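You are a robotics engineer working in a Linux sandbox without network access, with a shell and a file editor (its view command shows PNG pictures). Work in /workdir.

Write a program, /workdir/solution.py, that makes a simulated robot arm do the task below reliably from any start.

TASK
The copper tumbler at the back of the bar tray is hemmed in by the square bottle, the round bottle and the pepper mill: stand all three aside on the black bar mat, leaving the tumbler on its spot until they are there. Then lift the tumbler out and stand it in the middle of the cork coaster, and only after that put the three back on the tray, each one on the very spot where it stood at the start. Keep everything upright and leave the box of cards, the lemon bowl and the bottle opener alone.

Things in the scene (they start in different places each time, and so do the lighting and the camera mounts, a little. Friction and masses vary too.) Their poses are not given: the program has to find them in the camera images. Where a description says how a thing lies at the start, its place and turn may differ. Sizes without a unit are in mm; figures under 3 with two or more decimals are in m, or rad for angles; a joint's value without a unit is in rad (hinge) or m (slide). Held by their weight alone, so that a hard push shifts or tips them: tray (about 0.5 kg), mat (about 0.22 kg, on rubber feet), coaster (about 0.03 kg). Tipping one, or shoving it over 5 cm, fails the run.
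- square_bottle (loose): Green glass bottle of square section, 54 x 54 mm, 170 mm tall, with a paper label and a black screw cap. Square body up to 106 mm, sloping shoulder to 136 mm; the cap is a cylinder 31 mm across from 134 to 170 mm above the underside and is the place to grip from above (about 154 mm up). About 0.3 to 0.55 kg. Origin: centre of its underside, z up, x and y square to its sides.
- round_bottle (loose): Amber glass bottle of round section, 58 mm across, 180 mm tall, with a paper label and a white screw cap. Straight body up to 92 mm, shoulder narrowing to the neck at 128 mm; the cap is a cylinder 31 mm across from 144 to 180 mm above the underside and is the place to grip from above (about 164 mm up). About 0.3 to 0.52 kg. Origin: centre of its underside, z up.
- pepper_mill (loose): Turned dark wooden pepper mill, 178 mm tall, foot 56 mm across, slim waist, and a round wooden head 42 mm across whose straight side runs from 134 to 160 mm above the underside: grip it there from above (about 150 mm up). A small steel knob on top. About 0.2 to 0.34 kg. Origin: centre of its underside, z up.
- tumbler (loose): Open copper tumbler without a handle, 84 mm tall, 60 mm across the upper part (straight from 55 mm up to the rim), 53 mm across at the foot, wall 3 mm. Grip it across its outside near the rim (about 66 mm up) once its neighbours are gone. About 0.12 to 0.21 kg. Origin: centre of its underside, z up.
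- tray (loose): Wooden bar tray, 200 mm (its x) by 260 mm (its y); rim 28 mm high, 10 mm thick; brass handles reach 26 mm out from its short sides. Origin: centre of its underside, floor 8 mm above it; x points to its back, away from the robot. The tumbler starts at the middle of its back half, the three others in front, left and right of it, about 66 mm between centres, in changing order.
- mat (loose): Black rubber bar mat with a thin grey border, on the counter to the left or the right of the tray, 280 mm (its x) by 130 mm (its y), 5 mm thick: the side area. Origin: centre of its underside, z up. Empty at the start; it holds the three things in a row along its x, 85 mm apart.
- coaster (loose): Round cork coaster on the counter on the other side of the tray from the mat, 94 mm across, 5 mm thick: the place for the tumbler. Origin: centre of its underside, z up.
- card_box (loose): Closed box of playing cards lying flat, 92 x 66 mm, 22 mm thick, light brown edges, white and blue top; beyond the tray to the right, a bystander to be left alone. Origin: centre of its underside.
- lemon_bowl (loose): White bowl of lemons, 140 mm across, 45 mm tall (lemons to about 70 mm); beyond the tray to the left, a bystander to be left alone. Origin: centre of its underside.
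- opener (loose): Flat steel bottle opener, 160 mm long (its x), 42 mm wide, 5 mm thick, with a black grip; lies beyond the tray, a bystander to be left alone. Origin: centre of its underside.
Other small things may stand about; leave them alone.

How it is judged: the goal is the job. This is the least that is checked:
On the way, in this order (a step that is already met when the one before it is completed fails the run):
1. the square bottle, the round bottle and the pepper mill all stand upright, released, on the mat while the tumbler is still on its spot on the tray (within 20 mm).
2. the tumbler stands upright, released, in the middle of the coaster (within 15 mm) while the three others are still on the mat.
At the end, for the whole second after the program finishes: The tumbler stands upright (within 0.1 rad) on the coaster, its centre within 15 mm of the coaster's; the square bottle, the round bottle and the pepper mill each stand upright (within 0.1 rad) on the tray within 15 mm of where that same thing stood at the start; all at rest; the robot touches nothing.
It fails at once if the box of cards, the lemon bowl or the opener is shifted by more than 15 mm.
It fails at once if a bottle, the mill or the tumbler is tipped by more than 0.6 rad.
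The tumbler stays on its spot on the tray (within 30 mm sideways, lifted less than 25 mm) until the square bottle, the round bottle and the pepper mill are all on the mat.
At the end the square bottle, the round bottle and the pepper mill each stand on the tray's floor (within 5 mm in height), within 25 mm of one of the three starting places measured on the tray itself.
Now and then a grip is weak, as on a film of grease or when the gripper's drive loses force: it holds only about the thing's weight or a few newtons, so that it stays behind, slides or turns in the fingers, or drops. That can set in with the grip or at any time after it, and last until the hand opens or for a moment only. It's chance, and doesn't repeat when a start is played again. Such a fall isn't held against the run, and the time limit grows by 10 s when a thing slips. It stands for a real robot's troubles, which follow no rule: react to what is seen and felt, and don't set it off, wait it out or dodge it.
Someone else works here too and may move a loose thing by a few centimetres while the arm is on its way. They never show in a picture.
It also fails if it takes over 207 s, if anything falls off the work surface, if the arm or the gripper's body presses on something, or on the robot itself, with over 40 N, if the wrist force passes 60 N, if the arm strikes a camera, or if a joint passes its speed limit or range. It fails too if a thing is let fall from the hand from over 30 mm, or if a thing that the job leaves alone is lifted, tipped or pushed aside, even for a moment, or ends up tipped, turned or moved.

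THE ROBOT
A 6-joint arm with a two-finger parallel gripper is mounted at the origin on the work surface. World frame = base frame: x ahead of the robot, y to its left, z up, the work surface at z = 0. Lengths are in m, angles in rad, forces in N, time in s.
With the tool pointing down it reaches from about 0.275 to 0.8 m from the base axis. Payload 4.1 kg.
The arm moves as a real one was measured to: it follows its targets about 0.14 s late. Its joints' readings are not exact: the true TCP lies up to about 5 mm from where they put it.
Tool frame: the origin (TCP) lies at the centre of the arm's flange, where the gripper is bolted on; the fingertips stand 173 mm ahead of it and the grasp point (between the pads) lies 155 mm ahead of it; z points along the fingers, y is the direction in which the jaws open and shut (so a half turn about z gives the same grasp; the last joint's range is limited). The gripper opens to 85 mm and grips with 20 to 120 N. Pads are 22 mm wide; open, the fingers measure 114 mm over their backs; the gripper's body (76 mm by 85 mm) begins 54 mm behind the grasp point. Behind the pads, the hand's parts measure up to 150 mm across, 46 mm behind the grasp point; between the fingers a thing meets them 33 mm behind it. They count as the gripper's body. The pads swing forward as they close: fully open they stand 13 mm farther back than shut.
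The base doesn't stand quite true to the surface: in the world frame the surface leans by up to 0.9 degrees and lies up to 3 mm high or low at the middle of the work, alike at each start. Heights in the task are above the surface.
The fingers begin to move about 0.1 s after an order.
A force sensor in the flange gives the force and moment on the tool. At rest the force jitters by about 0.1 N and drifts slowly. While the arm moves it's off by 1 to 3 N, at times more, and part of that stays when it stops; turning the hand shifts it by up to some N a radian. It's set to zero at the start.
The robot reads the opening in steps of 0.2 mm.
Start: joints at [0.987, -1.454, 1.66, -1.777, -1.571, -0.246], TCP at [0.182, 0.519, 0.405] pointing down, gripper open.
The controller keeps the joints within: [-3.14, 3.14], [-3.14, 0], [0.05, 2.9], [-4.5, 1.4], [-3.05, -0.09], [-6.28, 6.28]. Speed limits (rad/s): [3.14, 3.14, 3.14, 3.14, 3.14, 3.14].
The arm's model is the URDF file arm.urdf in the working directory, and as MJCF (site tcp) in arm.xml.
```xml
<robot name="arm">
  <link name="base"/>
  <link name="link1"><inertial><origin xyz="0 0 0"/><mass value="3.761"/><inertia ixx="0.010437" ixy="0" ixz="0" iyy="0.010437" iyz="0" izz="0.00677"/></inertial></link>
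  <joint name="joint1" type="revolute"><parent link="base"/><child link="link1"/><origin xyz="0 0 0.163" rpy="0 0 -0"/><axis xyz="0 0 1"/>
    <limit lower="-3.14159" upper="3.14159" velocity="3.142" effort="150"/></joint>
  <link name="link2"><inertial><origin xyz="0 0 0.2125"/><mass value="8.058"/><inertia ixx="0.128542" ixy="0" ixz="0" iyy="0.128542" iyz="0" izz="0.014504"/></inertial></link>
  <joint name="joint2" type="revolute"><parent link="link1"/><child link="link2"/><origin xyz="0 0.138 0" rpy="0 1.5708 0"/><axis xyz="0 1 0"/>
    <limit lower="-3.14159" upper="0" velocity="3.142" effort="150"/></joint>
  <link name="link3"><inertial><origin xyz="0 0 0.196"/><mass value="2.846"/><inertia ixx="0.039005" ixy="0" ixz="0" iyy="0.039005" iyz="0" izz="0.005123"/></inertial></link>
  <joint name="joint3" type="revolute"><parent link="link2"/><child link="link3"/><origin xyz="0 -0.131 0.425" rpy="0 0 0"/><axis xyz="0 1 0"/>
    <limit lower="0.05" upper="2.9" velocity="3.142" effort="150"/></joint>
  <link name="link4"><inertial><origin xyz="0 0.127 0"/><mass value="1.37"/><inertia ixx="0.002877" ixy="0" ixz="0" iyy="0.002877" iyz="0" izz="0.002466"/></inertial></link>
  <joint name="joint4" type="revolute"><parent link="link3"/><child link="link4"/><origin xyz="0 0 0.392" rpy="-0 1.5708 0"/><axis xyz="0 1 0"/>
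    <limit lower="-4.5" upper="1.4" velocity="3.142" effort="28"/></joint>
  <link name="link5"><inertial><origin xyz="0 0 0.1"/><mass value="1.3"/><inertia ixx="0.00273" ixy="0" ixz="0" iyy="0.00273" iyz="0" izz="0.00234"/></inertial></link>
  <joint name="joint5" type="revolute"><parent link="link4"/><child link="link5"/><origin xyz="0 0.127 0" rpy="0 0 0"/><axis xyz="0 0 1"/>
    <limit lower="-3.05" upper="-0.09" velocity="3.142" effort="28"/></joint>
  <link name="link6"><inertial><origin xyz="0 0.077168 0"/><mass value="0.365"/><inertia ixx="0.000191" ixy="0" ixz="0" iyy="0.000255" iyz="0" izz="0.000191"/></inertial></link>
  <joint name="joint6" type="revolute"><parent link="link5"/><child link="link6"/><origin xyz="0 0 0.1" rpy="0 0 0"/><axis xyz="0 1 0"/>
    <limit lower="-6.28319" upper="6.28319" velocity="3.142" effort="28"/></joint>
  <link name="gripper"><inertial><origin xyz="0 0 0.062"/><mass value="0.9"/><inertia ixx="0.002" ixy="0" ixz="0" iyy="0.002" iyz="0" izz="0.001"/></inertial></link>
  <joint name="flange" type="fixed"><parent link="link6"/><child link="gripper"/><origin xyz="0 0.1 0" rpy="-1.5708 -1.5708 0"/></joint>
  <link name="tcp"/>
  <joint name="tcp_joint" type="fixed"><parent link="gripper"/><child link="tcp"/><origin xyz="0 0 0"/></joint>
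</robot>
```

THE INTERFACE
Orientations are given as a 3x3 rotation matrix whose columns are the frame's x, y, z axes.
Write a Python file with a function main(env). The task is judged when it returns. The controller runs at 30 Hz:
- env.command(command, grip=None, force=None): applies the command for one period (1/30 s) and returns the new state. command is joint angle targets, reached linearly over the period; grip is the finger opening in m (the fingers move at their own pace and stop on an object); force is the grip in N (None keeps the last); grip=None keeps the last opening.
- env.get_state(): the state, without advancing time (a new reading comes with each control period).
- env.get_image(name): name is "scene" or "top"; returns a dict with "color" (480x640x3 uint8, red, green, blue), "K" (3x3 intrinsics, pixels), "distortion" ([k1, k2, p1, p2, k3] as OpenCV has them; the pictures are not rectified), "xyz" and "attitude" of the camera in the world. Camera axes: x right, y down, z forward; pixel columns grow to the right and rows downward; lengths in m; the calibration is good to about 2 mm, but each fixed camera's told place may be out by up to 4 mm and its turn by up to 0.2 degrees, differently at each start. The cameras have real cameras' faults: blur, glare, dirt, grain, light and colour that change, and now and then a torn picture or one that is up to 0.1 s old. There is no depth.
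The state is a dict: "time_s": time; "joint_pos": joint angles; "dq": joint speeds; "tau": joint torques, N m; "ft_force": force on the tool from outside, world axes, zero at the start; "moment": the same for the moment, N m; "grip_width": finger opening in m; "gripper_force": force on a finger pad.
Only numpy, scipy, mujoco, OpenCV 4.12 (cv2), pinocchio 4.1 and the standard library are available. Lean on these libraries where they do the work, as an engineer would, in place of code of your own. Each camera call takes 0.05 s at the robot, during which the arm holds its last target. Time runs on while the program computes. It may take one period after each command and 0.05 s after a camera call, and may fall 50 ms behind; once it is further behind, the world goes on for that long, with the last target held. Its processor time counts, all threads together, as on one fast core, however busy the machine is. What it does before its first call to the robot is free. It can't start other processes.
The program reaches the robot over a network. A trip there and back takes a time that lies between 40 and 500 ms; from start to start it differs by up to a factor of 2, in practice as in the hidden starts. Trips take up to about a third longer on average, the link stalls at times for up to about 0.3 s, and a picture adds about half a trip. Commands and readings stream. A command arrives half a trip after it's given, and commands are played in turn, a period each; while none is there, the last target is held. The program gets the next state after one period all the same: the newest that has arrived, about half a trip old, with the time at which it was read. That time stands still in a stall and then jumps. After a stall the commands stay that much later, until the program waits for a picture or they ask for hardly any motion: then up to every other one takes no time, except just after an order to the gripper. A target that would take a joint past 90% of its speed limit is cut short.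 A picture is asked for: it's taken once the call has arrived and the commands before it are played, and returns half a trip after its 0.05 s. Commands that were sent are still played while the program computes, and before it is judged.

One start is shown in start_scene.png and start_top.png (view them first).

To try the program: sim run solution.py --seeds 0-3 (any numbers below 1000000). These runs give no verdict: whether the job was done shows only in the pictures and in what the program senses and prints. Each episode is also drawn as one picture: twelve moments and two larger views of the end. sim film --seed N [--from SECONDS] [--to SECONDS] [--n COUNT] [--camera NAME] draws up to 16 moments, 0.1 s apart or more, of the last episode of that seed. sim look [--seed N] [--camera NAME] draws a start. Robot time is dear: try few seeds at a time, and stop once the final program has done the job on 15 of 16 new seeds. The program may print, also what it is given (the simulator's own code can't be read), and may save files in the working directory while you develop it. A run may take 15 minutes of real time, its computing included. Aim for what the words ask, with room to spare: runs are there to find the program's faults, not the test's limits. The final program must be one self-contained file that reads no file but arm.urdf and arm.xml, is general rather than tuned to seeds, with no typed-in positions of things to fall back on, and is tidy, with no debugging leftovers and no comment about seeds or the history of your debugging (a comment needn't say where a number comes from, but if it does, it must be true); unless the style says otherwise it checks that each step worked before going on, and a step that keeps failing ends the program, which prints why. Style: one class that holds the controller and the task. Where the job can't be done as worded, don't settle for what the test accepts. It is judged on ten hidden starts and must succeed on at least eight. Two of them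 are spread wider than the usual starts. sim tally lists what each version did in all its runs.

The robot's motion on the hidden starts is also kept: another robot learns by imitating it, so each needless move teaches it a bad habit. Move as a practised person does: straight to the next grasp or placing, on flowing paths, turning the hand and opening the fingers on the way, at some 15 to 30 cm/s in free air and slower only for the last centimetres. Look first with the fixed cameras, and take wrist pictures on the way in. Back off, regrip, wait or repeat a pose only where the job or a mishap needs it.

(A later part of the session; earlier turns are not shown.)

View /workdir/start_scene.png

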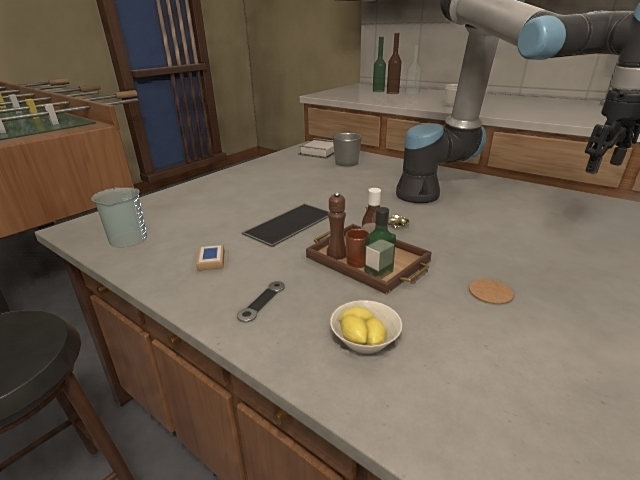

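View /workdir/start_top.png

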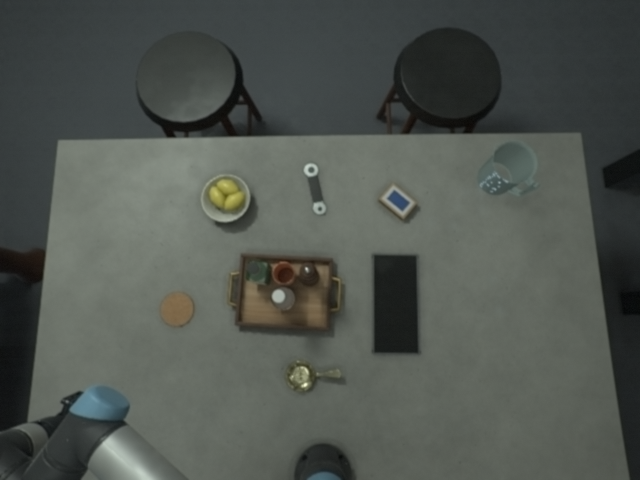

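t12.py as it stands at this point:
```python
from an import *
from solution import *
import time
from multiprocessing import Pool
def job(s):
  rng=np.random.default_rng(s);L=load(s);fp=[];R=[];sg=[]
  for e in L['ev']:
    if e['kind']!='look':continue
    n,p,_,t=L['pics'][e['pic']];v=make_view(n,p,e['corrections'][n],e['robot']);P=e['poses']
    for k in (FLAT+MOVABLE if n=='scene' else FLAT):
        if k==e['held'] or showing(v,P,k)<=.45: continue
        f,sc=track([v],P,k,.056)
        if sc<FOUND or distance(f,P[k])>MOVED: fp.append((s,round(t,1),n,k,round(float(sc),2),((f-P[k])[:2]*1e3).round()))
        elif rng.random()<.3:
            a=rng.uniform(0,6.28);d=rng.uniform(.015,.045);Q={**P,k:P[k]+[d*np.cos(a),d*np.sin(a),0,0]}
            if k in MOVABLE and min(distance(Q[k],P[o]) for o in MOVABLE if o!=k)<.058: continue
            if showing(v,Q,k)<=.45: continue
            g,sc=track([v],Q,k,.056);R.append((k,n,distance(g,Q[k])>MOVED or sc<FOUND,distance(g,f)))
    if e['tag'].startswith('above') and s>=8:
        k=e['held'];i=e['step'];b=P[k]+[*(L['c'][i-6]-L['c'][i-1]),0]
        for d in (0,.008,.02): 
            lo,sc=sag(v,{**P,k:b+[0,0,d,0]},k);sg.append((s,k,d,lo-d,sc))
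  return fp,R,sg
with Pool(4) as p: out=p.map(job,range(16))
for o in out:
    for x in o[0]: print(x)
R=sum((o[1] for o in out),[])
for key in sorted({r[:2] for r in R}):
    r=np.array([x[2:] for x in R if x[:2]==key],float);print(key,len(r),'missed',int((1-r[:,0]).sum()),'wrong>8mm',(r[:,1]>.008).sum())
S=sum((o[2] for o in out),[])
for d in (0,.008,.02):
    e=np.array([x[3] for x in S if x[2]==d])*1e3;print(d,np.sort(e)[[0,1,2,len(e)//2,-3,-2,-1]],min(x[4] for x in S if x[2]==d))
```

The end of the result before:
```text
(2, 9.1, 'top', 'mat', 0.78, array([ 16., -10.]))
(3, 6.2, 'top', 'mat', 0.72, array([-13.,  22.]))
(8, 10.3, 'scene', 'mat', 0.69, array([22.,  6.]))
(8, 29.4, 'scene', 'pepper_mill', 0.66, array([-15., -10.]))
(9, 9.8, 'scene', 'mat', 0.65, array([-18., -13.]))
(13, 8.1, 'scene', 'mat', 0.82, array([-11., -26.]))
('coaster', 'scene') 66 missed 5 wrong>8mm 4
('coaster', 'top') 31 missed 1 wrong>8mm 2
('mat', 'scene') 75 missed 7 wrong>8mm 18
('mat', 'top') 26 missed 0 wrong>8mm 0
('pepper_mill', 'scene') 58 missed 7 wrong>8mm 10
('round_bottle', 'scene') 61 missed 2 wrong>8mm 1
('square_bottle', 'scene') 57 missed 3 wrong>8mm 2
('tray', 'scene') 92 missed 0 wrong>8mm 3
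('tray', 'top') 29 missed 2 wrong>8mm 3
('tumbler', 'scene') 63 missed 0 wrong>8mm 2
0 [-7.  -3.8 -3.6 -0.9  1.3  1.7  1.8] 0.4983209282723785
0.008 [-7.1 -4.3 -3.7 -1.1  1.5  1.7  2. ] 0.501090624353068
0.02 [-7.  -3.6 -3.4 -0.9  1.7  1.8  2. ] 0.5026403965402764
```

```bash
cd /workdir; python - <<'E'
t=open('t12.py').read()
t=t.replace(";R.append((k,n,",""";
            if distance(g,f)>.008:
                tr,ss=search([v],Q,k,Q[k],.056,.007 if k in FLAT else .004);a,sa=refine([v],Q,[k],(3,2));b,sb=refine([v],{**Q,k:tr[0]},[k],(3,2,2));c,scc=refine([v],P,[k],(3,2))
                fp.append('%d %s %s sh%.2f move%s fit%s %.2f (%.2f) best%s->%s %.2f (%.2f) true %.2f'%(s,k,n,showing(v,P,k),((P[k]-Q[k])[:2]*1e3).round(),((a[k]-Q[k])[:2]*1e3).round(),sa[k],ss[distance(tr,a[k])<.008].max(initial=0),((tr[0]-Q[k])[:2]*1e3).round(),((b[k]-Q[k])[:2]*1e3).round(),sb[k],ss[0],scc[k]))
            R.append((k,n,""")
open('t13.py','w').write(t)
E
OMP_NUM_THREADS=1 OPENBLAS_NUM_THREADS=1 python t13.py | grep move
```

```text
0 mat scene sh0.96 move[-10.  13.] fit[-3.  4.] 0.25 (0.82) best[-7. 14.]->[-9. 13.] 0.79 (0.83) true 0.80
0 pepper_mill scene sh1.00 move[ 3. 15.] fit[-2.  8.] 0.15 (0.70) best[ 4. 16.]->[ 2. 16.] 0.60 (0.71) true 0.60
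1 tray top sh0.93 move[-9. 18.] fit[-0.  1.] 0.43 (0.52) best[-7. 14.]->[-7. 16.] 0.40 (0.64) true 0.46
1 round_bottle scene sh0.94 move[16. -9.] fit[ 5. -1.] 0.20 (0.63) best[16. -8.]->[11. -7.] 0.63 (0.65) true 0.59
2 mat scene sh0.61 move[  4. -15.] fit[ 2. -2.] 0.30 (0.76) best[  7. -14.]->[  5. -13.] 0.83 (0.77) true 0.84
2 coaster top sh0.46 move[25. 35.] fit[ 3. -1.] 0.10 (0.10) best[42. 56.]->[37. 51.] 0.13 (0.60) true 0.42
3 mat scene sh0.85 move[ -3. -39.] fit[0. 1.] 0.20 (0.44) best[  7. -35.]->[  6. -39.] 0.69 (0.80) true 0.83
3 mat scene sh0.55 move[19. -1.] fit[4. 1.] 0.56 (0.69) best[28.  7.]->[22.  2.] 0.47 (0.75) true 0.82
3 pepper_mill scene sh1.00 move[21.  4.] fit[ 5. -0.] 0.04 (0.69) best[16.  0.]->[20.  4.] 0.70 (0.70) true 0.72
3 mat scene sh0.82 move[-20.   9.] fit[-5.  6.] 0.39 (0.77) best[-21.  21.]->[-19.  17.] 0.39 (0.80) true 0.86
4 mat scene sh0.82 move[30. -0.] fit[1. 1.] 0.52 (0.56) best[42.  0.]->[38. -1.] 0.54 (0.77) true 0.72
4 tray scene sh0.71 move[-35.  27.] fit[-0.  0.] 0.24 (0.25) best[-28.  35.]->[-30.  33.] 0.46 (0.69) true 0.45
5 coaster scene sh1.00 move[ 4. 14.] fit[3. 6.] 0.38 (0.68) best[ 7. 14.]->[ 7. 13.] 0.57 (0.68) true 0.53
5 tray scene sh0.75 move[-43.  -4.] fit[-2.  1.] 0.15 (0.11) best[-35.  -7.]->[-33.  -5.] 0.46 (0.72) true 0.70
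5 mat scene sh1.00 move[-37.   2.] fit[-2. -1.] 0.41 (0.59) best[-28.   0.]->[-26.   1.] 0.53 (0.78) true 0.80
6 mat scene sh0.49 move[-26.   8.] fit[-1. -0.] 0.24 (0.55) best[-14.   7.]->[-14.   8.] 0.56 (0.62) true 0.71
6 pepper_mill scene sh0.78 move[-18.   4.] fit[-1.  2.] 0.17 (0.50) best[0. 8.]->[-1.  7.] 0.34 (0.50) true 0.43
7 coaster top sh1.00 move[ 10. -11.] fit[ 4. -3.] 0.11 (0.68) best[  7. -14.]->[ 10. -11.] 0.44 (0.68) true 0.46
7 mat scene sh0.62 move[21. -8.] fit[ 6. -1.] 0.27 (0.77) best[21. -7.]->[20. -6.] 0.68 (0.79) true 0.68
7 pepper_mill scene sh0.96 move[ 11. -11.] fit[ 3. -2.] 0.11 (0.73) best[  8. -12.]->[  6. -10.] 0.69 (0.73) true 0.65
8 mat scene sh0.84 move[ -8. -19.] fit[-5. -4.] 0.24 (0.68) best[-7. -7.]->[-7. -8.] 0.50 (0.68) true 0.60
8 pepper_mill scene sh1.00 move[12. 13.] fit[5. 6.] 0.55 (0.72) best[28. 24.]->[25. 24.] 0.71 (0.75) true 0.72
8 coaster scene sh1.00 move[  1. -17.] fit[-1. -7.] 0.21 (0.41) best[  0. -21.]->[  3. -16.] 0.48 (0.42) true 0.48
8 pepper_mill scene sh1.00 move[ 5. 24.] fit[2. 0.] 0.07 (0.31) best[24. 40.]->[19. 36.] 0.64 (0.77) true 0.71
8 pepper_mill scene sh0.74 move[-17.  -2.] fit[-4.  2.] 0.36 (0.70) best[-20.  -4.]->[-15.  -2.] 0.65 (0.71) true 0.65
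8 mat scene sh0.62 move[-34. -18.] fit[ 0. -2.] 0.02 (0.39) best[-21. -21.]->[-21. -19.] 0.36 (0.66) true 0.62
8 pepper_mill scene sh1.00 move[-40.  -4.] fit[-0. -1.] 0.11 (0.27) best[-20.  12.]->[-26.   8.] 0.64 (0.75) true 0.73
8 coaster scene sh0.55 move[ 3. 16.] fit[2. 3.] 0.21 (0.52) best[0. 7.]->[ 4. 15.] 0.42 (0.52) true 0.45
10 mat scene sh0.48 move[ -3. -31.] fit[-4. -0.] 0.19 (0.37) best[  7. -28.]->[  9. -28.] 0.40 (0.68) true 0.55
10 mat scene sh0.50 move[-10.  42.] fit[-4. -1.] 0.12 (0.22) best[ 0. 42.]->[ 3. 43.] 0.36 (0.68) true 0.54
10 mat scene sh0.50 move[-24. -16.] fit[-1. -2.] 0.07 (0.49) best[-14. -14.]->[-12. -13.] 0.38 (0.67) true 0.54
10 mat scene sh1.00 move[-16.  11.] fit[-3.  2.] 0.13 (0.63) best[-7. 14.]->[-6. 15.] 0.34 (0.76) true 0.57
10 pepper_mill scene sh1.00 move[13. 14.] fit[5. 6.] 0.54 (0.70) best[12. 12.]->[14. 14.] 0.78 (0.71) true 0.79
11 pepper_mill scene sh1.00 move[10. 19.] fit[1. 9.] 0.31 (0.74) best[ 8. 16.]->[ 9. 17.] 0.77 (0.74) true 0.76
11 mat scene sh0.76 move[-21.  -4.] fit[-7. -2.] 0.10 (0.62) best[-28.   0.]->[-29.  -3.] 0.52 (0.66) true 0.72
11 coaster scene sh1.00 move[ 1. 21.] fit[1. 7.] 0.16 (0.72) best[ 0. 14.]->[ 2. 21.] 0.66 (0.72) true 0.66
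11 mat scene sh0.61 move[-21.  31.] fit[-0. -0.] 0.04 (0.32) best[-28.  35.]->[-30.  32.] 0.51 (0.62) true 0.69
11 tray scene sh0.96 move[26. 20.] fit[4. 7.] 0.15 (0.39) best[21. 14.]->[22. 16.] 0.36 (0.70) true 0.47
12 tumbler scene sh0.59 move[-18.   6.] fit[-3. -4.] 0.10 (0.32) best[-28.   0.]->[-26.   0.] 0.41 (0.48) true 0.45
12 mat scene sh0.56 move[-14.  -5.] fit[-4. -1.] 0.33 (0.61) best[-14.   0.]->[-14.  -3.] 0.63 (0.62) true 0.79
12 square_bottle scene sh1.00 move[18. 14.] fit[6. 5.] 0.24 (0.56) best[16. 12.]->[16. 12.] 0.53 (0.57) true 0.50
13 square_bottle scene sh1.00 move[24.  8.] fit[11.  3.] 0.16 (0.61) best[20. 12.]->[21. 12.] 0.58 (0.62) true 0.52
14 tray top sh1.00 move[ 24. -38.] fit[ 1. -4.] 0.08 (0.47) best[ 14. -35.]->[ 16. -36.] 0.25 (0.68) true 0.36
14 tray top sh0.91 move[17. -4.] fit[ 1. -2.] 0.20 (0.65) best[7. 0.]->[10. -1.] 0.24 (0.65) true 0.39
14 tumbler scene sh1.00 move[-11. -20.] fit[ -5. -10.] 0.38 (0.75) best[-12. -20.]->[-12. -18.] 0.83 (0.76) true 0.83
```

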